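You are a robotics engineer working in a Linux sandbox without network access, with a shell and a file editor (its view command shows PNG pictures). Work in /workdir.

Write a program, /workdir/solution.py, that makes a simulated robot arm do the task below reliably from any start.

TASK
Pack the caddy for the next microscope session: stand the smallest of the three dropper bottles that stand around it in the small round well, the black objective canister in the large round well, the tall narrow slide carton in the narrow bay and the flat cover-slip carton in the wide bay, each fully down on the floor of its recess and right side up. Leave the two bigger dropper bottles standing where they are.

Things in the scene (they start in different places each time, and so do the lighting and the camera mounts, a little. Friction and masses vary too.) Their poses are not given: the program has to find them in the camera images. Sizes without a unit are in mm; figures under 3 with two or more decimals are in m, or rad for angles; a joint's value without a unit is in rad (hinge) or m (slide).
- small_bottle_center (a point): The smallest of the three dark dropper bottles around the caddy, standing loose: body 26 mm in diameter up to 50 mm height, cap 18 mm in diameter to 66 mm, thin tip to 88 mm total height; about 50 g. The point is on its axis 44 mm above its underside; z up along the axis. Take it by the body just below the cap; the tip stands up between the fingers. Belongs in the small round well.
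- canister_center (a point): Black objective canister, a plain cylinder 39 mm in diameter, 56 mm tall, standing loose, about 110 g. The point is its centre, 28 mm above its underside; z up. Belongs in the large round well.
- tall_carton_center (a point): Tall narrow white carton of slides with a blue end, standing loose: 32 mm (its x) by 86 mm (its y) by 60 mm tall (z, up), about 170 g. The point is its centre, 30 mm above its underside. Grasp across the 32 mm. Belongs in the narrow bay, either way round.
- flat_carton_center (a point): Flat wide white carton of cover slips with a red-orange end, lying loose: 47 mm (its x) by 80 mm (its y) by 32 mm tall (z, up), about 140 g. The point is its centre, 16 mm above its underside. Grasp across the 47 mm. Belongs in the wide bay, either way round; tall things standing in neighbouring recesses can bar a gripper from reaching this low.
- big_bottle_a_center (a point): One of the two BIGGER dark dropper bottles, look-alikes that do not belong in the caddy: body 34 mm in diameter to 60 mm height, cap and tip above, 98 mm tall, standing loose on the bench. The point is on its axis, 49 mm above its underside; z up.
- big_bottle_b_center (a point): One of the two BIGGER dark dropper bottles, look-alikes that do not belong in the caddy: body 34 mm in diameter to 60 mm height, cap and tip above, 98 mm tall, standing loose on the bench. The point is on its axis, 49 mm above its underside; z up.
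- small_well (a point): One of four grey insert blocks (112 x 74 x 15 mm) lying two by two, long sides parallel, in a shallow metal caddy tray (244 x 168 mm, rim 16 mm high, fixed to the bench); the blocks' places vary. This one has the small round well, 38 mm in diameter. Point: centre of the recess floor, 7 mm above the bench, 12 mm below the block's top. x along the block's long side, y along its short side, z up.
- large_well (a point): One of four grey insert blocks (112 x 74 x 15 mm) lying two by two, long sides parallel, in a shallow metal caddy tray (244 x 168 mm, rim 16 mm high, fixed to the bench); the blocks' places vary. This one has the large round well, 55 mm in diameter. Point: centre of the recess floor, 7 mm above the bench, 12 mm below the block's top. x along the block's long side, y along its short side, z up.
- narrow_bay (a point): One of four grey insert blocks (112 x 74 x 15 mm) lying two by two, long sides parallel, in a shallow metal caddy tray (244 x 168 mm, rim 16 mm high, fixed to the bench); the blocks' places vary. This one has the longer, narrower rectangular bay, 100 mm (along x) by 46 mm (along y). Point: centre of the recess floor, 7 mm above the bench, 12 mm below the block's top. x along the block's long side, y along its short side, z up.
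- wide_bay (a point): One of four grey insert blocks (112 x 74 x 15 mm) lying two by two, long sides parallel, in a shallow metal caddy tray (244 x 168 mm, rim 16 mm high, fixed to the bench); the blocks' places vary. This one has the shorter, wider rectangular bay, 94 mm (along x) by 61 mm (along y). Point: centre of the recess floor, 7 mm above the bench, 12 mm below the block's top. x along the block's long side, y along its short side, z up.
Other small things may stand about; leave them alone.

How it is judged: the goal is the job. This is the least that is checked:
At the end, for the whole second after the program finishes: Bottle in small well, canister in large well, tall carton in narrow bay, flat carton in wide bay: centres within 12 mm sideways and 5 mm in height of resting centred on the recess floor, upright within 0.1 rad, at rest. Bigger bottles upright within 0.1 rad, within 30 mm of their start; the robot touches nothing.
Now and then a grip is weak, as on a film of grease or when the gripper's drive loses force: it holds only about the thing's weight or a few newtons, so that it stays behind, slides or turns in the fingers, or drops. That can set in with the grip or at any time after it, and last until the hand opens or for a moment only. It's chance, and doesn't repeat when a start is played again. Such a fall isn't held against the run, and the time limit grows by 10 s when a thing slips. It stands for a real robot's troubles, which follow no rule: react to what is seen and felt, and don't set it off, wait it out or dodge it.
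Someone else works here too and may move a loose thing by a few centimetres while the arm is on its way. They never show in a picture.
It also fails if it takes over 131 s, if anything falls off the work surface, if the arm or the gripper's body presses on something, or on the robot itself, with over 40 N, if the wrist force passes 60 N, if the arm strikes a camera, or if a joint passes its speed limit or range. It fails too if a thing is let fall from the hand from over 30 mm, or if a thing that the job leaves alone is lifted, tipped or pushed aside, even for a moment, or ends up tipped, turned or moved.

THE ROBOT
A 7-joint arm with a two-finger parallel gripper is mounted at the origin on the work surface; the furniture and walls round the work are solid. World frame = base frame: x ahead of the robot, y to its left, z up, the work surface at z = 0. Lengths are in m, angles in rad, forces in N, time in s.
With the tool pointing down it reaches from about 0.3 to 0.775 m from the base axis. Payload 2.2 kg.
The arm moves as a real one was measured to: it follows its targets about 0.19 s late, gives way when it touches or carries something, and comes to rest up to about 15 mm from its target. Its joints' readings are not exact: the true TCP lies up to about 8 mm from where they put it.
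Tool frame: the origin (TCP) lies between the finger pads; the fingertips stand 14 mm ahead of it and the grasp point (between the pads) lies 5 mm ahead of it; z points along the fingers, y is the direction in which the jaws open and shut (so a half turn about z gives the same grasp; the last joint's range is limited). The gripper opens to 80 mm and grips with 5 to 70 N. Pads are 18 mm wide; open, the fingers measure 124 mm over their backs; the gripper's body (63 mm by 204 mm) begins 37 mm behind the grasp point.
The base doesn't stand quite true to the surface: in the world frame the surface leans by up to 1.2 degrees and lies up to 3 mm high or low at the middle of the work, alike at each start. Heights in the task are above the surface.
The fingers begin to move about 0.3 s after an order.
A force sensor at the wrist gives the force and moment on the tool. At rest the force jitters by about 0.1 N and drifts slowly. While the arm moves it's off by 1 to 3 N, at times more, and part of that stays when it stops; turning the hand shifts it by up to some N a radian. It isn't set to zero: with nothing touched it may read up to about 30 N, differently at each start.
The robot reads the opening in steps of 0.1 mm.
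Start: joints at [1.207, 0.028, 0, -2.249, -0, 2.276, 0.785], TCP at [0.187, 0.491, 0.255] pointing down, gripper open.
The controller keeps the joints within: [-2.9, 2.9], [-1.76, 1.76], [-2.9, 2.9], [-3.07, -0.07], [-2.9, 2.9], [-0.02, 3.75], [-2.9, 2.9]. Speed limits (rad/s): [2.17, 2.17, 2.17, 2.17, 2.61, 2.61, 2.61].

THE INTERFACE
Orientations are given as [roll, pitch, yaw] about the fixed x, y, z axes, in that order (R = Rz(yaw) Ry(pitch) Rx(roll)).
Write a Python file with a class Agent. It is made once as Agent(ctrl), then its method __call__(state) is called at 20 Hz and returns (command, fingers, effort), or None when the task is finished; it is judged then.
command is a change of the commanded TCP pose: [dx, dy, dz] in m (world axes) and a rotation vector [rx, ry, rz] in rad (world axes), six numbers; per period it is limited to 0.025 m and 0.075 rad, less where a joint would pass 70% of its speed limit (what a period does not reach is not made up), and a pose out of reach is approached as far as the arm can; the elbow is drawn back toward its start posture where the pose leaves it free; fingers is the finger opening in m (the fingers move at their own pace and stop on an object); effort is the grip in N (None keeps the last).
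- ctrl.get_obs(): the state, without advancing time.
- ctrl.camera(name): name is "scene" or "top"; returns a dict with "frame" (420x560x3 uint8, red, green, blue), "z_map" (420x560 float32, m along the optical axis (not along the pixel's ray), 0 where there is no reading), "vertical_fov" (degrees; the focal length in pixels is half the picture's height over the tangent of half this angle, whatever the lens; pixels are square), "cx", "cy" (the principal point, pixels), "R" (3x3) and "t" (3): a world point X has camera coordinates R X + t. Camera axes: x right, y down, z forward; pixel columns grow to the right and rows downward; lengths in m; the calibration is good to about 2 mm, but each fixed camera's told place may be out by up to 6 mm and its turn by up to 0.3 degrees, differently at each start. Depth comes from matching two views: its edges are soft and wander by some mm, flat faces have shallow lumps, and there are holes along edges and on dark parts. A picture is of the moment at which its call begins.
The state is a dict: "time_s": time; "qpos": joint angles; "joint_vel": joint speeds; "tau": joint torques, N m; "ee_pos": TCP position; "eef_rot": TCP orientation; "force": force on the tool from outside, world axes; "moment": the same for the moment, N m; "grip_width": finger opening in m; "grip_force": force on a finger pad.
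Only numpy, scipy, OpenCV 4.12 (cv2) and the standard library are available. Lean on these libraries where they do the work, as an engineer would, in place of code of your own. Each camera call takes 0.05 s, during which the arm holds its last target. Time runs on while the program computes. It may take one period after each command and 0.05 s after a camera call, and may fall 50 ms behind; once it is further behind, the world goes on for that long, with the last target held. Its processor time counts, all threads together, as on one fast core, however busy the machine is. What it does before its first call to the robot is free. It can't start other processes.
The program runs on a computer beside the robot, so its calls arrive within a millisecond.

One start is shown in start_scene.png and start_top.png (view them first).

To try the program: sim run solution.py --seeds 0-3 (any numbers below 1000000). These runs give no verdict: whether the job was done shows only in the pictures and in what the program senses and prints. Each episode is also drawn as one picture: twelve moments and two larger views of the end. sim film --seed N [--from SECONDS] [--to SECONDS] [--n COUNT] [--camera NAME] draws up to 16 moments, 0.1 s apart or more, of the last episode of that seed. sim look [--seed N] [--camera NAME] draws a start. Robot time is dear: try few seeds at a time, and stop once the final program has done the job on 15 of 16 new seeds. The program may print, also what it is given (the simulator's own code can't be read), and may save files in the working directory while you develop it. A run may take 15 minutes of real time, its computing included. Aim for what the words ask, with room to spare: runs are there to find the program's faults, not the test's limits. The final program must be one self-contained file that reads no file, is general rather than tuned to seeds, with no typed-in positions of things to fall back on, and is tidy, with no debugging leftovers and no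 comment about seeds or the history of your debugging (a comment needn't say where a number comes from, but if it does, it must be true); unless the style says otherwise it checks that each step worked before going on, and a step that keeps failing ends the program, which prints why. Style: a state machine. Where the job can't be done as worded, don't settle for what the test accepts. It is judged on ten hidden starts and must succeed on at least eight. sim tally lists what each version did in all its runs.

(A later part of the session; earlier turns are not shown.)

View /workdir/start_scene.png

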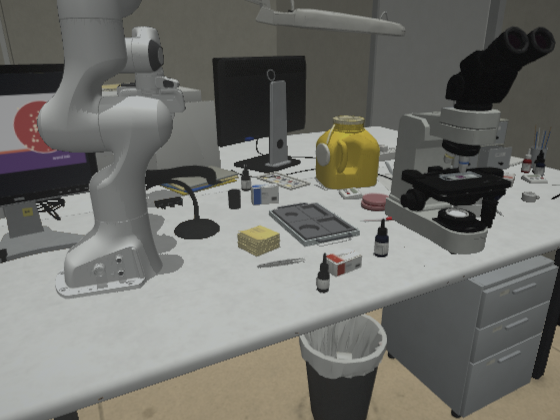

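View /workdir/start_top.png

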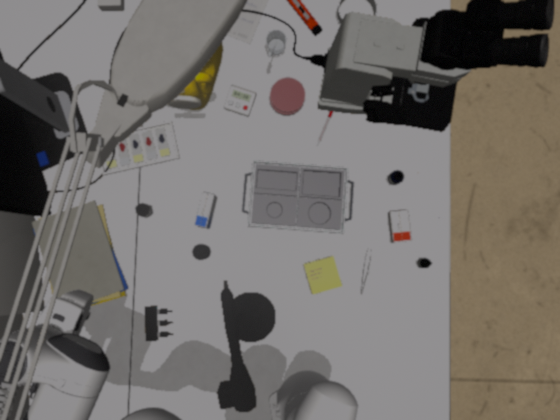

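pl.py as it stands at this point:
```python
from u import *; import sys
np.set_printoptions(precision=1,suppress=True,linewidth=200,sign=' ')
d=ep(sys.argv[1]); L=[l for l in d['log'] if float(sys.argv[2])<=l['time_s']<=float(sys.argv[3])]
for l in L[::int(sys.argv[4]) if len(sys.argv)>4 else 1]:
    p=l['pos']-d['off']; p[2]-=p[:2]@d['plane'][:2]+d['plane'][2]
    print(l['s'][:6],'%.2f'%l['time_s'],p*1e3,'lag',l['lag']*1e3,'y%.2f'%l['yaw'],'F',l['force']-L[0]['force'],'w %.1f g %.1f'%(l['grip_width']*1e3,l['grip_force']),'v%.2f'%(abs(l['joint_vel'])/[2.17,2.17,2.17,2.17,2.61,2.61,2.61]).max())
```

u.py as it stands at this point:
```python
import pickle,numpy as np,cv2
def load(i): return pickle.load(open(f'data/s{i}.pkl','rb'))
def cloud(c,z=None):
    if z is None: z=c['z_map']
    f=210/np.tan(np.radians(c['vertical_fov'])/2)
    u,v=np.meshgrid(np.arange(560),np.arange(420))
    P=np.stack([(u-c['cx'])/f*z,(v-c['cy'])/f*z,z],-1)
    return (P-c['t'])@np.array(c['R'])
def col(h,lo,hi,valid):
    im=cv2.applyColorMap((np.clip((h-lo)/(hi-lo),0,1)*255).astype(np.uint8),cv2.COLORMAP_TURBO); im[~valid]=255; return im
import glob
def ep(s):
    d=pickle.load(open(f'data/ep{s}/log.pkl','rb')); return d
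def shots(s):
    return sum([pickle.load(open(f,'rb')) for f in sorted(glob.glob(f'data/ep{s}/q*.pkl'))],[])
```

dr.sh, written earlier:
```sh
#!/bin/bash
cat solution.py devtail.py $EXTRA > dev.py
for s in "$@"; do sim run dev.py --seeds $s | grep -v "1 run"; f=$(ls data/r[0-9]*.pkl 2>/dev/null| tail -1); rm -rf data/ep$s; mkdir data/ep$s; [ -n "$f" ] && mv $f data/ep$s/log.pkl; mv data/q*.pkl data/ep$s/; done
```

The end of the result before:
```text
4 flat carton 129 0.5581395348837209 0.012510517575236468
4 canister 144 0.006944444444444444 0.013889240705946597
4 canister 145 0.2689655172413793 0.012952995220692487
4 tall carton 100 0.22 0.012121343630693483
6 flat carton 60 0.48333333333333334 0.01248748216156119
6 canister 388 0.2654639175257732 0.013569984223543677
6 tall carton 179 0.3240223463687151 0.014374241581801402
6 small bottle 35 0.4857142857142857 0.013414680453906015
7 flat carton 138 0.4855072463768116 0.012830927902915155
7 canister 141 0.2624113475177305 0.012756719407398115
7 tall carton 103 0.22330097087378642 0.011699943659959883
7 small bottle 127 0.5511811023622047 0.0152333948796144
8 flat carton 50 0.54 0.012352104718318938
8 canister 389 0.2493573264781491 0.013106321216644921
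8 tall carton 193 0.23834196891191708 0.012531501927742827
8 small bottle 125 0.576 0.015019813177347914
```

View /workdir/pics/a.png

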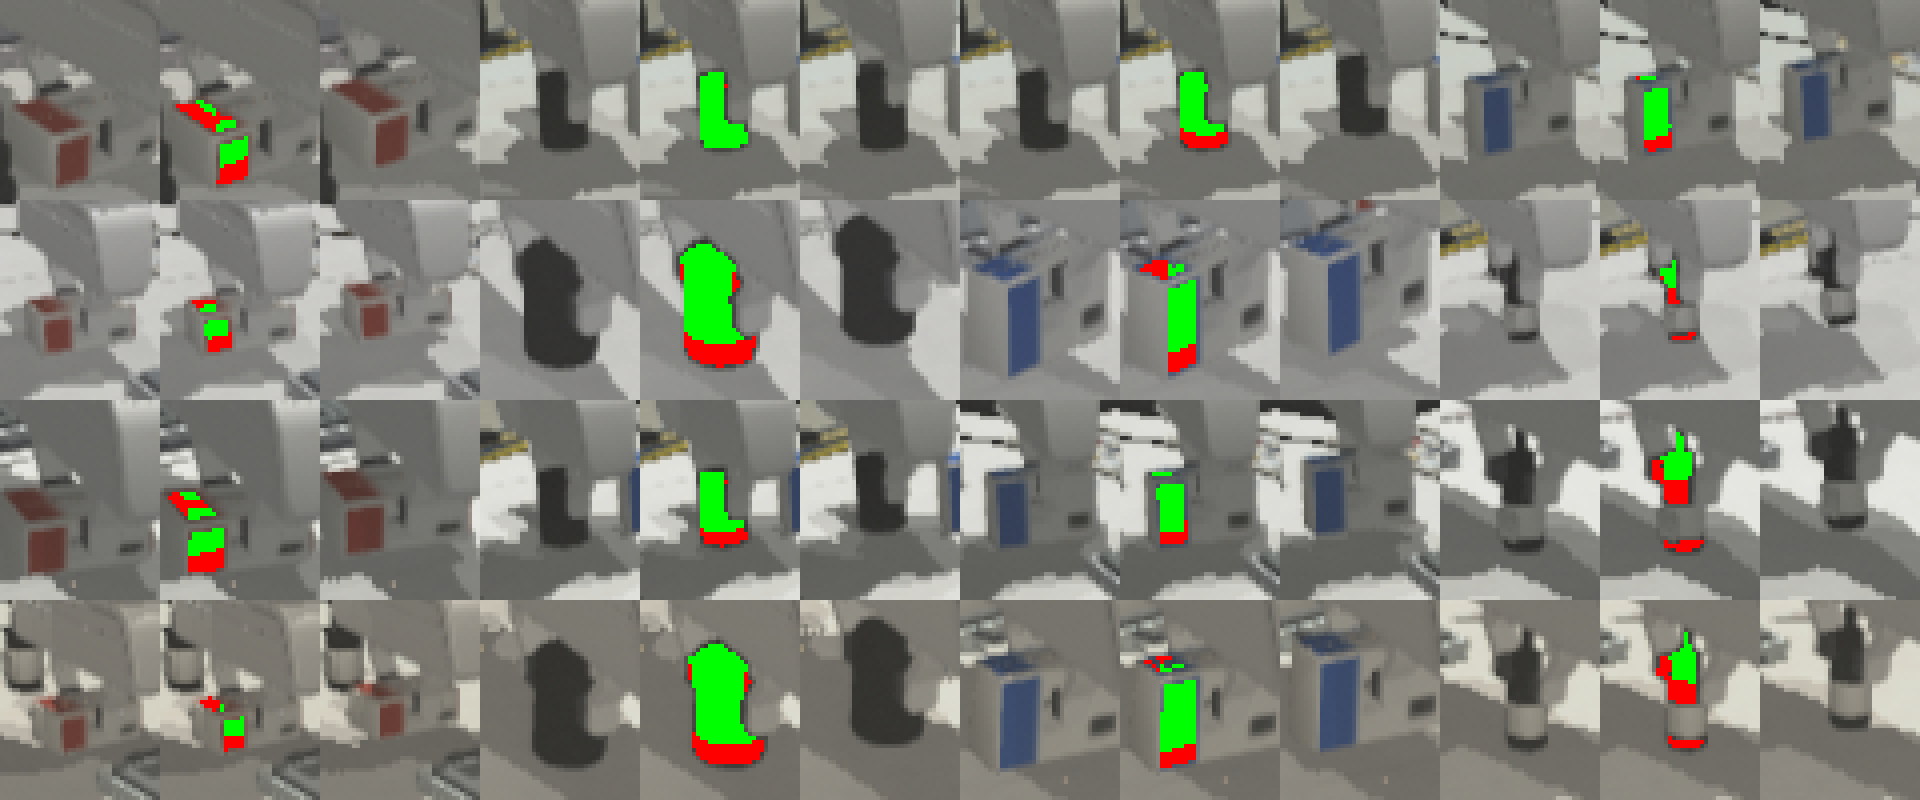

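```bash
cd /workdir; python3 pl.py 4 34.6 37.6 2; echo; python3 pl.py 4 45.8 47.8 2
```

```text
grasp 34.64 [ 359.7  270.9   35.5] lag [-0.3 -0.3  0.5] y0.00 F [ 0.  0.  0.] w 79.0 g 0.0 v0.01
grasp 34.74 [ 359.8  270.6   35.4] lag [-0.5  0.1  0.5] y0.00 F [-0.2  0.2 -0.2] w 79.0 g 0.0 v0.02
grasp 34.84 [ 359.9  270.1   35.6] lag [-0.5  0.5  0.4] y0.00 F [-0.4  0.2 -0.3] w 79.0 g 0.0 v0.01
grasp 34.94 [ 359.9  269.9   35.8] lag [-0.5  0.8  0.2] y0.00 F [-0.1  0.  -0. ] w 76.9 g 0.0 v0.02
grasp 35.04 [ 359.8  270.1   36. ] lag [-0.4  0.6 -0. ] y0.00 F [ 0.1  0.2  0.1] w 68.2 g 0.0 v0.02
grasp 35.14 [ 359.3  270.5   36. ] lag [ 0.1  0.1 -0. ] y0.00 F [-0.3  0.4  0.1] w 58.3 g 0.0 v0.02
grasp 35.24 [ 359.   270.9   36. ] lag [ 0.4 -0.2 -0.1] y0.00 F [-0.1  0.  -0.1] w 48.3 g 0.0 v0.01
grasp 35.34 [ 359.   270.9   36.1] lag [ 0.4 -0.3 -0.1] y0.00 F [ 0.1  0.3 -0.4] w 38.6 g 24.3 v0.01
lift 35.49 [ 359.   270.9   36.1] lag [ 0.4 -0.3 -0.1] y0.00 F [-0.3  0.2  0.3] w 38.4 g 25.0 v0.01
lift 35.59 [ 359.   270.9   36.1] lag [ 0.3 -0.3 -0.1] y0.00 F [-0.2  0.2  0. ] w 38.9 g 4.0 v0.01
lift 35.69 [ 359.2  271.    36.2] lag [ 0.2 -0.3  1.4] y0.00 F [-0.1  0.1 -0.6] w 38.9 g 3.6 v0.01
lift 35.79 [ 359.6  271.1   37.7] lag [-0.2 -0.4  6. ] y0.00 F [ 0.5  0.  -1. ] w 38.9 g 3.6 v0.04
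lift 35.89 [ 359.9  271.2   42.3] lag [-0.6 -0.5  6. ] y0.00 F [ 0.6 -0.3 -0.8] w 38.9 g 3.6 v0.08
lift 35.99 [ 360.8  272.1   48.7] lag [-1.4 -1.4  0.2] y0.00 F [ 0.4 -1.   0.6] w 38.9 g 3.6 v0.07
lift 36.09 [ 359.4  272.2   50.5] lag [ 0.  -1.5 -1.6] y0.00 F [-0.2  0.9  0.8] w 38.9 g 3.6 v0.02
set_do 36.24 [ 357.9  271.4   49.8] lag [ 1.4 -0.7 -0.8] y0.00 F [ 0.1  0.6 -0.2] w 38.9 g 3.6 v0.01
set_do 36.34 [ 358.4  270.9   49.7] lag [ 1.  -0.2 -0.8] y0.00 F [-0.3  0.6  0. ] w 38.9 g 3.6 v0.01
set_do 36.44 [ 358.6  270.5   49.7] lag [ 0.8  0.2 -0.7] y0.00 F [-0.2  0.4  0.2] w 38.9 g 3.6 v0.01
set_do 36.54 [ 358.7  270.3   49.4] lag [ 0.7  0.4 -3.4] y0.00 F [-0.2  0.6  0.5] w 38.9 g 3.6 v0.02
set_do 36.64 [ 359.1  269.8   47.8] lag [ 0.3  0.9 -4.8] y0.00 F [-0.5  0.9  1.2] w 38.9 g 3.6 v0.04
set_do 36.74 [ 360.   268.6   44.1] lag [-0.6  2.1 -4.1] y0.00 F [ 0.7 -0.1  0.3] w 38.9 g 3.6 v0.06
set_do 36.84 [ 360.1  267.6   40.3] lag [-0.8  3.1 -3.3] y0.00 F [ 0.2  0.3 -0.1] w 38.9 g 3.6 v0.05
set_do 36.94 [ 360.1  268.1   37.6] lag [-0.7  2.5 -3.6] y0.00 F [ 0.  -0.3  0.3] w 38.9 g 3.6 v0.04
set_do 37.04 [ 359.3  268.8   35. ] lag [ 0.1  1.9 -1. ] y0.00 F [ 0.5  0.2 -0.5] w 38.9 g 3.6 v0.03
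let_go 37.14 [ 358.8  269.3   33.5] lag [ 0.5  1.3  0.5] y0.00 F [-0.3 -0.4 -0.4] w 38.9 g 3.6 v0.02
let_go 37.24 [ 359.3  270.3   33.7] lag [ 0.1  0.4  0.3] y0.00 F [-0.3  0.1 -0.5] w 38.9 g 3.6 v0.01
let_go 37.34 [ 358.9  270.8   33.6] lag [ 0.4 -0.2  0.3] y0.00 F [ 0.  -0.2  0.2] w 38.9 g 3.6 v0.01
let_go 37.44 [ 358.7  271.3   33.5] lag [ 0.7 -0.6  0.5] y0.00 F [-0.1  0.2 -0.1] w 41.0 g 0.0 v0.01
let_go 37.54 [ 358.6  271.9   33.5] lag [ 0.8 -1.2  0.5] y0.00 F [ 0.1  0.2 -0.1] w 49.4 g 0.0 v0.01

grasp 45.84 [ 359.2  272.1   35.9] lag [ 0.3 -0.6  0.1] y0.00 F [ 0.  0.  0.] w 48.3 g 0.0 v0.01
grasp 45.94 [ 359.3  271.8   35.9] lag [ 0.2 -0.4  0.1] y0.00 F [ 0.3  0.6  0.1] w 38.6 g 24.3 v0.00
lift 46.09 [ 359.3  271.7   35.9] lag [ 0.1 -0.3  0.1] y0.00 F [-0.2  0.5 -0.4] w 38.4 g 25.0 v0.00
lift 46.19 [ 359.3  271.7   35.9] lag [ 0.1 -0.3  0.1] y0.00 F [-0.3  0.4 -0.3] w 38.4 g 25.0 v0.00
lift 46.29 [ 359.4  271.6   35.9] lag [ 0.  -0.1  1.7] y0.00 F [-0.1  0.2 -1.7] w 38.4 g 25.0 v0.00
lift 46.39 [ 359.6  271.1   36.9] lag [-0.1  0.4  6.8] y0.00 F [-0.2  0.1 -2.2] w 38.4 g 25.0 v0.04
lift 46.49 [ 360.2  271.2   41.5] lag [-0.7  0.3  6.8] y0.00 F [-0.1  0.8 -1.8] w 38.4 g 25.0 v0.08
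lift 46.59 [ 361.3  271.8   48. ] lag [-1.9 -0.3  0.9] y0.00 F [ 0.4  0.8 -0.6] w 38.4 g 25.0 v0.07
lift 46.69 [ 360.   270.8   49.6] lag [-0.6  0.6 -0.6] y0.00 F [-0.1  0.9 -0.9] w 38.4 g 25.0 v0.02
carry 46.84 [ 358.4  269.7   48.7] lag [ 1.   1.8  0.3] y0.00 F [ 0.4  0.4 -1.7] w 38.4 g 25.0 v0.01
carry 46.94 [ 358.8  269.9   49.4] lag [ 0.7  1.5 -0.4] y0.00 F [ 0.4  0.4 -1.2] w 38.4 g 25.0 v0.00
carry 47.04 [ 358.6  269.9   49.3] lag [ 0.8  1.2 -0.2] y0.00 F [ 0.1  0.3 -1.8] w 38.4 g 25.0 v0.00
carry 47.14 [ 358.6  269.9   49.4] lag [ 0.4 -0.9  0.8] y0.00 F [-0.1  0.2 -1.4] w 38.4 g 25.0 v0.00
carry 47.24 [ 358.4  268.5   49.9] lag [-0.4 -5.2  3. ] y0.00 F [-0.4  0.6 -1.5] w 38.4 g 25.0 v0.04
carry 47.34 [ 357.9  262.2   51.8] lag [-1.5 -8.4  5.7] y0.00 F [-0.6  1.5 -2.5] w 38.4 g 25.0 v0.09
carry 47.44 [ 358.   250.7   56. ] lag [-3.7 -9.3  6.7] y0.00 F [ 0.5  1.7 -2.7] w 38.4 g 25.0 v0.13
carry 47.54 [ 357.4  236.8   61.4] lag [-5.3 -9.3  5.6] y0.00 F [-1.   0.1 -1.8] w 38.4 g 25.0 v0.15
carry 47.64 [ 354.5  222.8   65.6] lag [-4.5 -9.6  4.2] y0.00 F [-1.  -1.1 -1.2] w 38.4 g 25.0 v0.15
carry 47.74 [ 351.4  208.9   68. ] lag [ -3.4 -10.3   3.5] y0.00 F [ 1.2 -0.6 -1.9] w 38.4 g 25.0 v0.13
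```

```bash
cd /workdir; cat > an2.py <<'E'
from u import *; import sys,itertools
for s in sys.argv[1:]:
    d=ep(s); h0=0
    for (n,k),g in itertools.groupby(d['log'],lambda l:(l['s'],l['k'])):
        g=list(g)
        if n=='lift': h0=g[0]['b'][2]
        if n=='carry': print(s,k[:6],'%.1fs'%(g[-1]['time_s']-g[0]['time_s']),[int((l['b'][2]-h0)*1e3) for l in g[::5]])
    print([(n[:4],round(len(list(g))*.05,1)) for n,g in itertools.groupby(d['log'],lambda l:l['s'])][:20])
    V=np.abs([l['joint_vel'] for l in d['log']])/[2.17,2.17,2.17,2.17,2.61,2.61,2.61]; i,j=np.unravel_index(V.argmax(),V.shape); print('vmax',V.max(),j+1,d['log'][i]['s'],d['log'][i]['time_s'])
E
python3 an2.py 4 6 7 8
```

```text
4 flat c 2.8s [12, 12, 13, 23, 29, 29, 30, 31, 32, 33, 33]
4 canist 3.7s [12, 13, 14, 25, 33, 36, 36, 29, 18, 20, 32, 34, 34, 34, 34]
4 tall c 2.5s [12, 12, 12, 13, 15, 27, 30, 31, 30, 30]
4 small  2.6s [13, 13, 13, 13, 13, 13, 19, 29, 31, 31, 31]
[('surv', 0.1), ('cali', 13.3), ('look', 2.2), ('choo', 0.1), ('appr', 3.4), ('gras', 0.8), ('lift', 0.7), ('carr', 2.8), ('inse', 1.9), ('let_', 1.4), ('look', 2.0), ('choo', 0.1), ('appr', 4.2), ('gras', 0.8), ('lift', 0.7), ('set_', 0.9), ('let_', 1.6), ('look', 2.2), ('choo', 0.1), ('appr', 3.9)]
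vmax 0.6840917442734189 7 approach 31.5417
6 flat c 2.8s [12, 12, 13, 21, 29, 30, 30, 31, 30, 31, 31, 30]
6 canist 3.5s [13, 13, 12, 10, 10, 14, 29, 46, 52, 53, 45, 35, 35, 34]
6 tall c 2.8s [14, 13, 15, 26, 34, 47, 51, 51, 52, 52, 51]
6 small  3.0s [13, 13, 12, 10, 10, 10, 10, 13, 25, 32, 33, 33]
[('surv', 0.1), ('cali', 13.4), ('look', 2.2), ('choo', 0.1), ('appr', 4.2), ('gras', 0.8), ('lift', 0.7), ('carr', 2.8), ('inse', 2.3), ('let_', 1.4), ('look', 2.1), ('choo', 0.1), ('appr', 4.5), ('gras', 0.8), ('lift', 0.7), ('carr', 3.5), ('inse', 1.6), ('let_', 1.5), ('look', 2.0), ('choo', 0.1)]
vmax 0.7075898952520634 7 approach 32.7
7 flat c 2.1s [12, 12, 12, 19, 29, 29, 30, 30, 30]
7 canist 2.8s [12, 13, 12, 10, 10, 16, 28, 32, 34, 34, 34, 32]
7 tall c 2.5s [11, 12, 17, 25, 25, 29, 30, 30, 30, 31]
7 small  2.0s [15, 14, 13, 17, 28, 29, 29, 29]
[('surv', 0.1), ('cali', 13.2), ('look', 2.1), ('choo', 0.1), ('appr', 3.6), ('gras', 0.8), ('lift', 0.7), ('carr', 2.1), ('inse', 2.1), ('let_', 1.4), ('look', 2.1), ('choo', 0.1), ('appr', 3.8), ('gras', 0.8), ('lift', 0.7), ('carr', 2.8), ('inse', 1.6), ('let_', 1.5), ('look', 2.2), ('choo', 0.1)]
vmax 0.6709833230787168 7 approach 58.5333
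8 flat c 3.1s [12, 12, 14, 17, 19, 29, 31, 30, 30, 30, 30, 29, 30]
8 canist 3.5s [13, 13, 12, 10, 10, 11, 23, 41, 50, 51, 52, 54, 54, 52]
8 tall c 2.8s [12, 12, 12, 15, 28, 41, 49, 49, 49, 51, 51, 48]
8 small  2.9s [15, 14, 12, 16, 30, 43, 49, 58, 71, 66, 48, 33]
[('surv', 0.1), ('cali', 12.6), ('look', 2.1), ('choo', 0.1), ('appr', 4.0), ('gras', 0.8), ('lift', 0.7), ('carr', 3.2), ('inse', 2.1), ('let_', 1.4), ('look', 2.1), ('choo', 0.1), ('appr', 3.7), ('gras', 0.8), ('lift', 0.7), ('carr', 3.5), ('inse', 2.7), ('let_', 1.5), ('look', 2.0), ('choo', 0.1)]
vmax 0.6733129837060706 7 approach 61.0333
```

```bash
cd /workdir; sed -n '/^class Watch/,$p' solution.py
```

```bash
cd /workdir; sim tally; cat devtail.py dr.sh
```

```text
class Watch:
    """Tells from the scene camera whether a thing has left the place where it was."""

    def __init__(self, scene, thing):
        self.kind = thing.kind
        rim = outline(np.add(self.kind.size, 0.02), self.kind.round)[0] @ rot2(thing.yaw).T + thing.xy
        corners = np.vstack([scene.camera.project(rim, thing.base + h) for h in (-0.008, 0.8 * self.kind.height)])
        area = cv2.fillConvexPoly(np.zeros(scene.depth.shape, np.uint8), cv2.convexHull(np.int32(corners)), 1)
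        self.pixels = (area > 0) & (np.linalg.norm(scene.xy - thing.xy, axis=-1) < 0.12)
        mark = self.mark(scene)
        if self.pixels.any():
            strongest = np.sort(mark[self.pixels])[-12:].mean()
            if self.kind.band:
                strong, self.faint = max(0.6 * strongest, 0.12), 0.3 * strongest
            else:
                strong, self.faint = strongest - 12, strongest - 28
            self.pixels &= mark > strong
        self.depth = scene.depth

    def mark(self, scene):
        """What sets the thing apart even in the arm's shadow: its colour, or its darkness."""
        if self.kind.band:
            strong, weak = (scene.rgb[..., channel] for channel in self.kind.band)
            return (strong - weak) / (strong + weak + 20)
        return -scene.grey

    def has_left(self, scene):
        """True or False, or None if too little of the thing is in sight."""
        nearer = self.depth - scene.depth
        hidden = cv2.dilate((nearer > 0.05).astype(np.uint8), np.ones((5, 5), np.uint8)) > 0
        seen = self.pixels & ~hidden
        if seen.sum() < 25:
            return None
        return bool(np.mean(self.mark(scene)[seen] < self.faint) > 0.08 or abs(np.median(nearer[seen])) > 0.012)


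# ---------------------------------------------------------------- planning

class Terrain:
    """Height map of everything that the hand must keep clear of."""
    CELL = 0.004
    POINTS = grid(0.5, 0.7, CELL) + [0.4, 0.0]

    def __init__(self, heights):
        self.heights, self.grown = heights, {}

    @classmethod
    def survey(cls, top, caddy, things, hand_xy):
        """The fixed scene: without the loose things, the arm, or what hangs far overhead."""
        xy, height = top.xy.reshape(-1, 2), top.height.ravel()
        along = np.clip(xy @ hand_xy / (hand_xy @ hand_xy), 0, 1)
        arm = (np.linalg.norm(xy - along[:, None] * hand_xy, axis=1) < 0.2) & (height > 0.22)
        # Along the edge of something overhead, depth strays anywhere between it and the bench.
        overhead = cv2.dilate((top.height > 0.45).astype(np.uint8), np.ones((15, 15), np.uint8)).ravel() > 0
        keep = (height > 0.012) & ~overhead & ~arm
        heights = np.zeros(cls.POINTS.shape[:2], np.float32)
        np.maximum.at(heights, cls.cells(xy[keep]), height[keep])
        for thing in things:
            heights[cls.footprint(thing, 0.024)] = 0
        # Depth rounds off thin, high parts.
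        heights = np.maximum(heights, cv2.dilate(heights * (heights > 0.1), np.ones((5, 5))))
        heights[inside((cls.POINTS - caddy.xy) @ rot2(caddy.yaw), np.add(TRAY, [0.05, 0.012]))] = BLOCK_TOP
        return cls(heights)

    @classmethod
    def cells(cls, xy):
        index = np.rint((xy - cls.POINTS[0, 0]) / cls.CELL).astype(int)
        rows, columns = cls.POINTS.shape[:2]
        return np.clip(index[..., 1], 0, rows - 1), np.clip(index[..., 0], 0, columns - 1)

    @classmethod
    def footprint(cls, thing, margin=0.0):
        local = (cls.POINTS - thing.xy) @ rot2(thing.yaw)
        return inside(local, np.add(thing.kind.size, 2 * margin), thing.kind.round)

    def plus(self, things):
        heights = self.heights.copy()
        for thing in things:
            covered = self.footprint(thing)
            heights[covered] = np.maximum(heights[covered], thing.base + thing.kind.height)
        return Terrain(heights)

    def lowest(self, xy, yaw, parts, margin):
        """Lowest height of the grasp point at each pose that keeps all parts a margin aside of things."""
        if margin not in self.grown:
            side = 2 * round(margin / self.CELL) + 1
            disc = cv2.getStructuringElement(cv2.MORPH_ELLIPSE, (side, side))
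            self.grown[margin] = cv2.dilate(self.heights, disc)
        xy = np.atleast_2d(xy)
        lowest = np.zeros(len(xy))
        for (points, rise), turn in ((parts, np.atleast_1d(yaw)), (WRIST, bearing(xy.T))):
            world = xy[:, None] + np.einsum("ijn,pj->npi", rot2(turn), points)
            lowest = np.maximum(lowest, (self.grown[margin][self.cells(world)] - rise).max(1))
        return lowest

    def room(self, xy, yaw, height, parts):
        """The widest sideways margin, up to 16 mm, that the parts have at a pose; negative if none."""
        fits = [m for m in (0.0, 0.004, 0.008, 0.012, 0.016) if self.lowest(xy, yaw, parts, m)[0] <= height - 0.002]
        return max(fits, default=-1.0)

    def route(self, start, goal, parts, clearance):
        """A low, short path between two (x, y, yaw); rows are (x, y, height, yaw)."""
        s = np.linspace(0, 1, 33)
        line = start[:2] + s[:, None] * (goal[:2] - start[:2])
        aside = rot2(np.pi / 2) @ (goal[:2] - start[:2])
        routes = []
        for bend, turn in itertools.product((0, -0.15, 0.15, -0.3, 0.3), ((0, 1), (0, 0.6), (0.4, 1))):
            xy = line + bend * np.sin(np.pi * s)[:, None] * aside
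            if np.linalg.norm(xy, axis=1).min() < min(0.3, *np.linalg.norm(xy[[0, -1]], axis=1)) - 0.01:
                continue
            yaw = np.interp(s, turn, (start[2], goal[2]))
            run = np.r_[0, np.cumsum(np.linalg.norm(np.diff(xy, axis=0), axis=1))]
            need = self.lowest(xy, yaw, parts, 0.016) + clearance
            height = (need - 0.6 * np.maximum(abs(run - run[:, None]) - 0.015, 0)).max(1)
            cost = height.max() + height.mean() + 0.1 * run[-1] + 0.003 * (turn != (0, 1))
            routes.append((cost, np.c_[xy, height, yaw]))
        return min(routes, key=lambda route: route[0])[1]


def slabs(*boxes):
    """Sample points of level boxes (half x, half y, underside's height, centre), with those heights."""
    points = [grid(hx, hy, 0.011).reshape(-1, 2) + centre for hx, hy, _, centre in boxes]
    return np.vstack(points), np.repeat([box[2] for box in boxes], [len(p) for p in points])


def hand_parts(opening, *load):
    return slabs((FINGER[0] / 2, opening / 2 + FINGER[1], -TIP_DROP, 0), (0.012, opening / 2 + 0.022, 0.012, 0),
                 (0.032, 0.102, PALM_RISE, 0), (0.055, 0.055, 0.095, 0), *load)


WRIST = slabs((0.055, 0.085, 0.155, (-0.088, 0.03)))   # x points away from the base


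@dataclass
class Plan:
    """How one thing is taken and set down."""
    thing: Thing
    shift: float        # of the grasp point from the thing's centre, along the hand's x
    height: float       # of the grasp point over the thing's underside
    pick_yaw: float
    place_yaw: float
    opening: float
    room: float
    cost: float

    @property
    def pick_xy(self):
        return self.thing.xy + self.shift * heading(self.pick_yaw)


def plan_transfer(thing, terrain, caddy):
    """The grasp with most room for the hand, both at the thing and at its recess."""
    kind = thing.kind
    well, opening = caddy.recess[kind], min(kind.size[1] + 0.04, MAX_OPENING)
    picking, placing = hand_parts(opening), hand_parts(kind.size[1] + 0.014)
    if kind.round:
        picks = places = np.radians(np.arange(-75, 106, 15))
    else:
        picks, places = hand_yaws(thing.yaw, thing.xy), hand_yaws(caddy.yaw, well)
    plans = []
    for rank, height in enumerate(kind.grasp_heights):
        for shift in (0.0,) if kind.round else (0.0, -0.01, 0.01, -0.02, 0.02):
            def rooms(xy, base, yaws, parts):
                return {a: terrain.room(xy + shift * heading(a), a, base + height, parts) for a in yaws}
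            at_pick, at_place = rooms(thing.xy, thing.base, picks, picking), rooms(well, FLOOR, places, placing)
            for a, b in itertools.product(picks, places):
                room = min(at_pick[a], at_place[b])
                cost = -room + 0.3 * abs(shift) + 0.003 * rank + 0.001 * abs(a - b) + 0.0007 * abs(a)
                plans.append(Plan(thing, shift, height, a, b, opening, room, cost))
    return min(plans, key=lambda plan: plan.cost)


# ---------------------------------------------------------------- moving

def reading_error(xy):
    """The repeatable part of how far the arm's readings lie from the true place."""
    outward = xy / np.linalg.norm(xy, axis=-1, keepdims=True)
    return 0.003 * outward - 0.008 * xy @ rot2(np.pi / 2).T


class Arm:
    """Follows a reference pose of the grasp point, making up for joint friction and sag.

    Its moves are generators that yield once per control period.
    """
    LINKS = ((0, 0.333, 0), (0, 0, -1), (0, 0.316, 1), (0.0825, 0, 1),
             (-0.0825, 0.384, -1), (0, 0, 1), (0.088, 0, 1))   # a, d, twist in quarter turns
    STEERED = [0, 1, 3, 4, 5, 6]   # the third joint is left to the controller
    # How far each joint (row) trails its target for the friction of each moving joint (column):
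    # somewhat less than measured, since too much makes the arm hunt.
    FRICTION = 0.00075 * np.array([[3.8, 0, 0, 0, 0, 0], [0, 16, 6, 0, 2.5, 0], [0, 8.5, 11.5, 0, -6, 0],
                                  [0, 0, 0, 13.5, 0, 0], [0, 5, -7, 0, 25, 0], [0, 0, 0, 0, 0, 17.5]])
    LAG = 4      # periods
    GAIN, STIFFENING, DAMPING = 3.2, 0.35, 0.14   # integral, proportional and velocity feedback

    def __init__(self, state):
        self.forces = deque(maxlen=8)
        self.yaw = state["eef_rot"][2]
        self.sense(state)
        self.commanded = self.tcp, self.rotation
        self.trim = np.zeros(6)
        self.opening = MAX_OPENING
        self.stop()

    def sense(self, state):
        self.state = state
        self.rotation = Rotation.from_euler("xyz", state["eef_rot"])
        self.tcp = np.array(state["ee_pos"])
        self.position = self.tcp + GRASP_AHEAD * self.rotation.apply(UP)
        self.forces.append(np.array(state["force"]))
        self.width, self.grip = state["grip_width"], state["grip_force"]

    def stop(self):
        """Make the present pose the reference."""
        self.goal = self.position.copy()
        self.yaw += self.difference((self.tcp, self.rotation), self.reference())[5]
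        self.past = deque([self.reference()] * self.LAG, maxlen=self.LAG)
        self.slack = np.zeros(6)

    def reference(self):
        rotation = Rotation.from_euler("xyz", [np.pi, 0, self.yaw])
        return self.goal - GRASP_AHEAD * rotation.apply(UP), rotation

    def jacobian(self):
        frame, origins, axes = np.eye(4), [], []
        for (a, d, twist), q in zip(self.LINKS, self.state["qpos"]):
            ca, sa, c, s = 1 - abs(twist), twist, np.cos(q), np.sin(q)
            frame = frame @ [[c, -s, 0, a], [s * ca, c * ca, -sa, -d * sa], [s * sa, c * sa, ca, d * ca], [0, 0, 0, 1]]
            origins.append(frame[:3, 3])
            axes.append(frame[:3, 2])
        return np.hstack([np.cross(axes, self.tcp - origins), axes]).T[:, self.STEERED]

    @staticmethod
    def difference(a, b):
        return np.r_[a[0] - b[0], (a[1] * b[1].inv()).as_rotvec()]

    def command(self):
        reference = self.reference()
        advance = self.difference(reference, self.past[-1])
        travel = self.difference(reference, self.past[0]) / (self.LAG * DT)
        limit = np.repeat([0.004, 0.015], 3)
        error = np.clip(self.difference(self.past[0], (self.tcp, self.rotation)), -limit, limit)
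        lagged = self.difference(self.past[1], self.past[0]) / DT
        self.past.append(reference)
        calm = 1 / (1 + np.sum((travel / np.repeat([0.03, 0.15], 3)) ** 2))
        correction = self.GAIN * calm * error * DT
        self.trim = np.clip(self.trim + correction, -4 * limit, 4 * limit)
        # Friction acts as backlash, which is taken up in the direction that each joint last had to go.
        jacobian = self.jacobian()
        turn = np.linalg.lstsq(jacobian, advance + correction, rcond=1e-3)[0]
        self.slack = np.clip(self.slack + turn / 0.0025, -1, 1)
        speed = jacobian @ np.asarray(self.state["joint_vel"])[self.STEERED]
        lead = self.trim + jacobian @ self.FRICTION @ self.slack + self.DAMPING * (lagged - speed) + self.STIFFENING * error
        target = reference[0] + lead[:3], Rotation.from_rotvec(lead[3:]) * reference[1]
        step = self.difference(target, self.commanded)
        step /= max(1, np.linalg.norm(step[:3]) / 0.024, np.linalg.norm(step[3:]) / 0.072)
        self.commanded = self.commanded[0] + step[:3], Rotation.from_rotvec(step[3:]) * self.commanded[1]
        return step

    def wait(self, seconds):
        for _ in range(round(seconds / DT)):
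            yield

    def follow(self, waypoints, speed, ramp=0.55):
        """Pass smoothly through rows of (x, y, z, yaw)."""
        path = np.vstack([np.r_[self.goal, self.yaw], waypoints])
        legs = np.diff(path, axis=0)
        times = np.r_[0, np.cumsum(np.maximum(np.linalg.norm(legs[:, :3], axis=1) / speed, abs(legs[:, 3]) / 1.1))]
        window = np.hanning(round(ramp / DT) + 3)[1:-1]
        ticks = np.arange(1 - len(window), np.ceil(times[-1] / DT) + len(window)) * DT
        for pose in np.transpose([np.convolve(np.interp(ticks, times, c), window / window.sum(), "valid")
                                  for c in path.T]):
            self.goal, self.yaw = pose[:3], pose[3]
            yield

    def move(self, position, speed, ramp=0.4):
        yield from self.follow([np.r_[position, self.yaw]], speed, ramp)

    def settle(self, tolerance=0.0012, patience=1.0):
        """Wait until the hand has stayed near the reference for a moment."""
        steady = 0
        for _ in range(round(patience / DT)):
            yield
            steady = steady + 1 if np.linalg.norm(self.position - self.goal) < tolerance else 0
            if steady == 3:
                return

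    def feel(self, direction, distance, speed, force=3.0):
        """Advance until something resists; returns the position then, or None if nothing did."""
        start, zero, trim = self.goal, np.mean(list(self.forces)[-4:], 0), self.trim.copy()
        for tick in range(1, int(distance / speed / DT) + self.LAG + 3):
            self.goal = start + direction * min(tick * speed * DT, distance)
            yield
            push = [(zero - f) @ direction for f in list(self.forces)[-2:]]
            if min(push) > force or push[-1] > 2 * force:
                self.stop()
                self.trim = trim
                return self.position.copy()
        return None

    def set_fingers(self, opening):
        """Order an opening and wait for the fingers to rest; returns the width at their first touch."""
        self.opening, touched = opening, 0.0
        for tick in range(40):
            before = self.width
< truncated lines 306-322 >
...ext state, or None when done.

    survey -> calibrate -> look -> approach -> grasp -> lift -> carry -> insert -> let_go -> look ...
    A thing that was moved leads back to look; a slip leads there through set_down and let_go.
    """

    def __init__(self, ctrl):
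        self.ctrl = ctrl
        self.arm = None
        self.machine = self.run()
        self.offset = np.zeros(3)   # from bench coordinates to the arm's
        self.tries = dict.fromkeys(PACKING_ORDER, 0)
        self.doubted = set()        # kinds that were let go without being felt to reach the floor

    def __call__(self, state):
        if self.arm is None:
            self.arm = Arm(state)
        else:
            self.arm.sense(state)
        try:
            next(self.machine)
        except StopIteration:
            return None
        return self.arm.command(), self.arm.opening, GRIP_FORCE

    def run(self):
        self.state = self.survey
        try:
            while self.state is not None:
                self.state = yield from self.state()
        except Failure as reason:
            self.say(f"giving up: {reason}")

    # ---- helpers

    def say(self, text):
        print(f"{self.arm.state['time_s']:6.1f} s  {text}")

    def photograph(self, name, count):
        return View(self.cameras[name], [self.ctrl.camera(name) for _ in range(count)])

    def to_arm(self, xy, height):
        """Bench coordinates to the arm's readings."""
        z = xy @ self.plane[:2] + self.plane[2] + height
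        return np.concatenate([xy + reading_error(xy), z[..., None]], -1) + self.offset

    def to_bench(self, position):
        p = position - self.offset
        xy = p[:2] - reading_error(p[:2])
        return xy, p[2] - xy @ self.plane[:2] - self.plane[2]

    def terrain(self, without=None):
        return self.fixed.plus([t for t in self.things if t is not without])

    def glide(self, xy, yaw, height, terrain, parts, clearance, speed):
        """Go over the terrain to xy, ending at the given height or as much higher as is safe."""
        arm = self.arm
        here, level = self.to_bench(arm.goal)
        route = terrain.route(np.r_[here, arm.yaw], np.r_[xy, yaw], parts, clearance)
        if route[:, 2].max() > CEILING:
            raise Failure("there is no clear way for the hand")
        if route[0, 2] > level + 0.003:
            yield from arm.move(self.to_arm(here, route[0, 2]), min(speed, 0.2))
        route[:, 2] = np.maximum(route[:, 2], np.linspace(level, height, len(route)))
        yield from arm.follow(np.c_[self.to_arm(route[:, :2], route[:, 2]), route[:, 3]], speed)

    def travel(self, xy, yaw, height, clearance=0.025):
        """Move the empty hand; after a bump, rise and try once more."""
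        arm = self.arm
        for _ in range(2):
            parts = hand_parts(max(arm.opening, arm.width))
            for _ in self.glide(xy, yaw, height, self.terrain(), parts, clearance, 0.35):
                yield
                if arm.bumped():
                    break
            else:
                return
            self.say("the hand bumped into something")
            arm.stop()
            yield from arm.move(arm.goal + 0.04 * UP, 0.1)
            clearance += 0.04
        raise Failure("the hand's way is blocked")

    def is_packed(self, thing):
        kind = thing.kind
        local = (thing.xy - self.caddy.recess[kind]) @ rot2(self.caddy.yaw)
        aligned = kind.round or abs(np.sin(thing.yaw - self.caddy.yaw)) < 0.25
        centred = inside(local, np.subtract(kind.recess, kind.size) + 0.008, kind.round)
        return thing.base == FLOOR and aligned and centred and kind not in self.doubted

    def over_caddy(self):
        local = (self.to_bench(self.arm.position)[0] - self.caddy.xy) @ rot2(self.caddy.yaw)
        return inside(local, np.add(TRAY, [0.05, 0.012]) + self.plan.thing.kind.size[0])

    # ---- states

    def survey(self):
        """Map the bench from the start pose."""
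        self.cameras = {name: Camera(self.ctrl.camera(name)) for name in ("top", "scene")}
        self.plane = np.mean([camera.plane for camera in self.cameras.values()], 0)
        top = self.photograph("top", 6)
        self.caddy = Caddy(top)
        self.things = find_things(top, self.caddy)
        self.fixed = Terrain.survey(top, self.caddy, self.things, self.arm.position[:2])
        yield
        return self.calibrate

    def calibrate(self):
        """Feel the floor and the four walls of the wide bay with the fingertips."""
        arm, centre = self.arm, self.caddy.recess[FLAT]
        yaw = min(hand_yaws(self.caddy.yaw + np.pi / 2, centre), key=abs)
        arm.opening = 0.03
        play = np.array(FLAT.recess[::-1]) - [FINGER[0], arm.opening + 2 * FINGER[1]]
        yield from self.travel(centre, yaw, 0.05)
        middle = self.to_arm(centre, 0.04)
        for _ in range(2):
            yield from arm.move(middle, 0.1)
            yield from arm.settle(0.002)
            floor = yield from arm.feel(-UP, 0.045, 0.025)
            if floor is None:
                continue
            yield from arm.move(floor + 0.005 * UP, 0.05, 0.2)
            for angle, span in zip((yaw, yaw + np.pi / 2), play):
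                if not (yield from self.centre_between_walls(np.r_[heading(angle), 0], span)):
                    break
            else:
                self.offset = np.r_[arm.goal[:2], floor[2]] - self.to_arm(centre, FLOOR + TIP_DROP)
                self.say(f"camera to arm: {np.round(self.offset * 1000, 1)} mm")
                return self.look
            yield from arm.move(np.r_[arm.goal[:2], middle[2]], 0.1)
        raise Failure("the wide bay does not feel as it should")

    def centre_between_walls(self, axis, span):
        """Touch both walls along an axis and stop midway; False if they are not a span apart."""
        arm, start, walls = self.arm, self.arm.goal, []
        for side, retreat in ((axis, span - 0.008), (-axis, span / 2)):
            yield from arm.settle(0.002, 0.5)
            wall = yield from arm.feel(side, 0.04, 0.025)
            if wall is None:
                return False
            walls.append((wall - start) @ axis)
            middle = start + axis * np.mean(walls)
            yield from arm.move(middle if len(walls) == 2 else middle - side * retreat, 0.08, 0.2)
        return abs(walls[0] - walls[1] - span) < 0.005

    def look(self):
        """Draw back out of both cameras' way and find every thing."""
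        arm, known, found = self.arm, self.things, {}
        for aside in (-0.15, -0.8, 0.3):
            lookout = 0.32 * heading(bearing(self.caddy.xy) + aside)
            yield from self.travel(lookout, np.clip(arm.yaw, -0.8, 0.8), 0.19)
            yield from arm.wait(0.15)
            seen = find_things(self.photograph("top", 4), self.caddy)
            for kind in PACKING_ORDER:
                alike = [t for t in seen if t.kind is kind]
                last = next((t.xy for t in known if t.kind is kind), self.caddy.xy)
                if alike and kind not in found:
                    found[kind] = min(alike, key=lambda t: np.linalg.norm(t.xy - last))
            others = [t for t in seen if t.kind is BIG_BOTTLE]
            others += [t for t in known if t.kind is BIG_BOTTLE
                       and all(np.linalg.norm(t.xy - o.xy) > 0.06 for o in others)]
            self.things = [found[kind] for kind in PACKING_ORDER if kind in found] + others
            if len(found) == len(PACKING_ORDER):
                return self.choose
        missing = " and the ".join(kind.name for kind in PACKING_ORDER if kind not in found)
        raise Failure(f"cannot see the {missing} standing upright")

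    def choose(self):
        """Plan for the first unpacked thing that the hand has room for."""
        waiting = [t for t in self.things if t.kind in PACKING_ORDER and not self.is_packed(t)]
        if not waiting:
            self.say("all four are seen in their recesses")
            return None
        scene = self.photograph("scene", 2)
        plans = []
        for thing in waiting:
            plans.append(plan_transfer(thing, self.terrain(without=thing), self.caddy))
            if plans[-1].room >= 0.008:
                break
        self.plan = max(plans, key=lambda plan: plan.room)
        kind = self.plan.thing.kind
        self.tries[kind] += 1
        if self.plan.room < 0:
            raise Failure(f"there is no room for the hand to pack the {kind.name}")
        if self.tries[kind] > MAX_TRIES:
            raise Failure(f"the {kind.name} is not packed after {MAX_TRIES} tries")
        near = [t for t in self.things if np.linalg.norm(t.xy - self.plan.thing.xy) < 0.15]
        self.watches = [Watch(scene, t) for t in near if not (t.kind in PACKING_ORDER and self.is_packed(t))]
        self.say(f"fetching the {kind.name}")
        yield
        return self.approach

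    def approach(self):
        """Bring the open fingers down around the thing, if it and its neighbours are still in place."""
        arm, plan, thing = self.arm, self.plan, self.plan.thing
        arm.opening = plan.opening
        over = thing.base + thing.kind.height + TIP_DROP + 0.018
        yield from self.travel(plan.pick_xy, plan.pick_yaw, over, 0.018)
        yield from arm.settle(0.003, 0.5)
        scene = self.photograph("scene", 2)
        moved = [watch.kind.name for watch in self.watches if watch.has_left(scene)]
        if moved:
            self.say(f"the {moved[0]} has been moved")
            return self.look
        grasp = self.to_arm(plan.pick_xy, thing.base + plan.height)
        touch = yield from arm.feel(-UP, arm.goal[2] - grasp[2] - 0.005, 0.06, 4.0)
        if touch is None:
            touch = yield from arm.feel(-UP, 0.005, 0.015)
        if touch is not None:
            if touch[2] > grasp[2] + 0.006:
                self.say(f"the hand touched something on its way down to the {thing.kind.name}")
                return self.let_go
            yield from arm.move(np.r_[grasp[:2], touch[2] + 0.002], 0.03, 0.1)
        yield from arm.settle()
        return self.grasp

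    def grasp(self):
        """Shut the fingers and check that they stopped at the thing's width."""
        arm, kind = self.arm, self.plan.thing.kind
        touched = yield from arm.set_fingers(0.0)
        if kind.round and touched > arm.width + 0.006:
            # One finger came first and has tilted the thing: let it stand straight, and shut again.
            yield from arm.set_fingers(arm.width + 0.012)
            yield from arm.set_fingers(0.0)
        if not -0.006 < arm.width - kind.size[1] < 0.003:
            self.say(f"the fingers stopped at {arm.width * 1000:.0f} mm, which is not the {kind.name}'s width")
            return self.let_go
        self.held_width = arm.width
        self.held_height = self.to_bench(arm.position)[1] - self.plan.thing.base
        self.doubted.add(kind)
        self.slid = False
        return self.lift

    def lift(self):
        """Raise the thing a little and see that it came along."""
        arm, thing = self.arm, self.plan.thing
        watch = Watch(self.photograph("scene", 1), thing)
        yield from arm.move(arm.goal + 0.013 * UP, 0.08, 0.2)
        yield from arm.wait(0.25)
        stayed = thing.base == 0 and watch.has_left(self.photograph("scene", 1)) is False
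        if stayed or abs(arm.width - self.held_width) > 0.0015:
            self.say(f"the {thing.kind.name} did not come up with the hand")
            return self.set_down
        return self.carry

    def carry(self):
        """Take the thing to its recess, low over whatever is below it, minding the grip."""
        arm, plan, kind = self.arm, self.plan, self.plan.thing.kind
        self.target = self.caddy.recess[kind] + plan.shift * heading(plan.place_yaw)
        load = (kind.size[0] / 2, kind.size[1] / 2, -self.held_height, (-plan.shift, 0))
        for _ in self.glide(self.target, plan.place_yaw, 0, self.terrain(without=plan.thing),
                            hand_parts(kind.size[1], load), 0.012, 0.15):
            yield
            weak = arm.grip < GRIP_FORCE / 2 and not self.over_caddy()
            if weak or arm.bumped() or abs(arm.width - self.held_width) > 0.0015:
                arm.stop()
                return self.regain
        return self.insert

    def regain(self):
        """After a slip, go on only if the thing is still held and the caddy's edges lie below it."""
        arm = self.arm
        self.say(f"the {self.plan.thing.kind.name} slipped or caught on something")
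        yield from arm.wait(0.3)
        if arm.width < 0.002 or self.slid or not self.over_caddy():
            return self.set_down
        self.slid, self.held_width = True, arm.width
        self.held_height += 0.014
        return self.carry

    def insert(self):
        """Lower the thing until it stands; if that is on the block's top, try beside that spot."""
        arm, plan = self.arm, self.plan
        seat = self.to_arm(self.target, FLOOR + self.held_height)
        over = seat + (BLOCK_TOP - FLOOR + 0.012) * UP
        nudges = np.array([[0, 0], [1, 0], [-1, 0], [0, 1], [0, -1], [0, 0]]) * 0.005
        for nudge in nudges:
            yield from arm.move(np.r_[arm.goal[:2], over[2]], 0.08, 0.2)
            if nudge.any() or np.linalg.norm(arm.goal - over) > 0.001:
                yield from arm.move(over + np.r_[rot2(plan.place_yaw) @ nudge, 0], 0.05, 0.1)
            yield from arm.settle(0.0015)
            touch = yield from arm.feel(-UP, over[2] - seat[2] + (0.018 if self.slid else 0.007), 0.025)
            short = (arm.position - seat)[2]
            if touch is None or not 0.007 < short < 0.017 or self.slid:
                break
            self.say(f"the {plan.thing.kind.name} stopped {short * 1000:.0f} mm above the floor")
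            over[2] = touch[2] + 0.005
        if touch is not None and abs(short) <= 0.007 and not self.slid and arm.width > self.held_width - 0.0015:
            self.doubted.discard(plan.thing.kind)
        return self.let_go

    def set_down(self):
        """Lower whatever is still between the fingers onto what is below it."""
        arm = self.arm
        yield from arm.settle(0.003, 0.4)
        if arm.width > 0.002:
            height = self.to_bench(arm.goal)[1]
            yield from arm.feel(-UP, max(height - self.plan.height, 0) + 0.002, 0.03)
        return self.let_go

    def let_go(self):
        """Open the fingers and rise straight up off the thing."""
        arm, plan, kind = self.arm, self.plan, self.plan.thing.kind
        xy, height = self.to_bench(arm.position)
        if arm.width > 0.002:
            yield from arm.set_fingers(max(arm.opening, arm.width + 0.014))
        yield from arm.move(self.to_arm(xy, max(height, kind.height + BLOCK_TOP + TIP_DROP + 0.008)), 0.12)
        self.things = [t for t in self.things if t is not plan.thing] + [Thing(kind, xy, arm.yaw, FLOOR)]
        return self.look
```

```text
version 1, grab.py: 40 runs, on seeds 0-15,100-123; peak wrist force 0 N, highest fall 0 mm, largest shift of a thing to be left alone 1 mm
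version 2, e1.py: 1 runs, on seeds 0; peak wrist force 15 N, highest fall 0 mm, largest shift of a thing to be left alone 0 mm
version 3, e2.py: 1 runs, on seeds 1; peak wrist force 2 N, highest fall 0 mm, largest shift of a thing to be left alone 0 mm
version 4, dev.py: 2 runs, on seeds 0-1; peak wrist force 16 N, highest fall 5 mm, largest shift of a thing to be left alone 0 mm
version 5, dev.py: 1 runs, on seeds 0; peak wrist force 15 N, highest fall 0 mm, largest shift of a thing to be left alone 0 mm
version 6, e3.py: 1 runs, on seeds 2; peak wrist force 2 N, highest fall 0 mm, largest shift of a thing to be left alone 0 mm
version 7, dev.py: 1 runs, on seeds 3; peak wrist force 2 N, highest fall 0 mm, largest shift of a thing to be left alone 0 mm
version 8, dev.py: 1 runs, on seeds 3; peak wrist force 2 N, highest fall 0 mm, largest shift of a thing to be left alone 0 mm
version 9, dev.py: 4 runs, on seeds 2-5; peak wrist force 18 N, highest fall 0 mm, largest shift of a thing to be left alone 1 mm
version 10, dev.py: 4 runs, on seeds 4,6-8; peak wrist force 14 N, highest fall 0 mm, largest shift of a thing to be left alone 1 mm
The program as it stands hasn't run.

import pickle, time as _t
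_A = Agent
class _C:
    def __init__(s,c,o): s.c=c; s.o=o
    def camera(s,n):
        r=s.c.camera(n); s.o.shots.append((n,s.o.arm.state['time_s'],s.o.state.__name__,r)); return r
    def get_obs(s): return s.c.get_obs()
class Agent(_A):
    def __init__(s,ctrl):
        s.log=[]; s.shots=[]; s.txt=[]; super().__init__(_C(ctrl,s))
    def say(s,t): s.txt.append((s.arm.state['time_s'],t)); super().say(t)
    def __call__(s,st):
        try: r=super().__call__(st)
        except Exception:
            import traceback; print(traceback.format_exc()); r=None
        n=getattr(s.state,'__name__','end')
        p=getattr(s,'plan',None)
        if s.log and (s.log[-1]['s']!=n or r is None):
            if n=='approach' or r is None:
                print('      ',[(t.kind.name[:4],*np.round((t.xy-(s.caddy.recess[t.kind] if t.base==FLOOR else 0))*1e3,1).tolist(),round(float(t.yaw),2),round(float(t.base)*1e3)) for t in s.things if t.kind is not BIG_BOTTLE])
                if n=='approach': print('       plan',np.round([p.shift,p.height,p.pick_yaw,p.place_yaw,p.room],3))
            if n=='let_go' and s.log[-1]['s']=='insert': print('       seat',np.round((s.arm.position-s.to_arm(s.target,FLOOR+s.held_height))*1e3,1))
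            if SNAP and n in SNAP: s.ctrl.camera('scene')
        if EVERY and n in ('approach','carry') and len(s.log)%EVERY==0: s.ctrl.camera('scene')
        s.log.append(dict(st,s=n,k=p.thing.kind.name if p else '',goal=s.arm.goal.copy(),pos=s.arm.position.copy(),b=np.r_[s.to_bench(s.arm.position)] if hasattr(s,'plane') else 0,yaw=s.arm.yaw,open=s.arm.opening,lag=s.arm.past[0][0]-s.arm.tcp))
        if r is None:
            n=_t.time_ns()
            pickle.dump(dict(log=s.log,txt=s.txt,off=s.offset,plane=s.plane),open('data/r%d.pkl'%n,'wb'))
            for i in range(0,len(s.shots),35): pickle.dump(s.shots[i:i+35],open('data/q%03d.pkl'%i,'wb'))
        return r
SNAP=()
EVERY=0
#!/bin/bash
cat solution.py devtail.py $EXTRA > dev.py
for s in "$@"; do sim run dev.py --seeds $s | grep -v "1 run"; f=$(ls data/r[0-9]*.pkl 2>/dev/null| tail -1); rm -rf data/ep$s; mkdir data/ep$s; [ -n "$f" ] && mv $f data/ep$s/log.pkl; mv data/q*.pkl data/ep$s/; done
```

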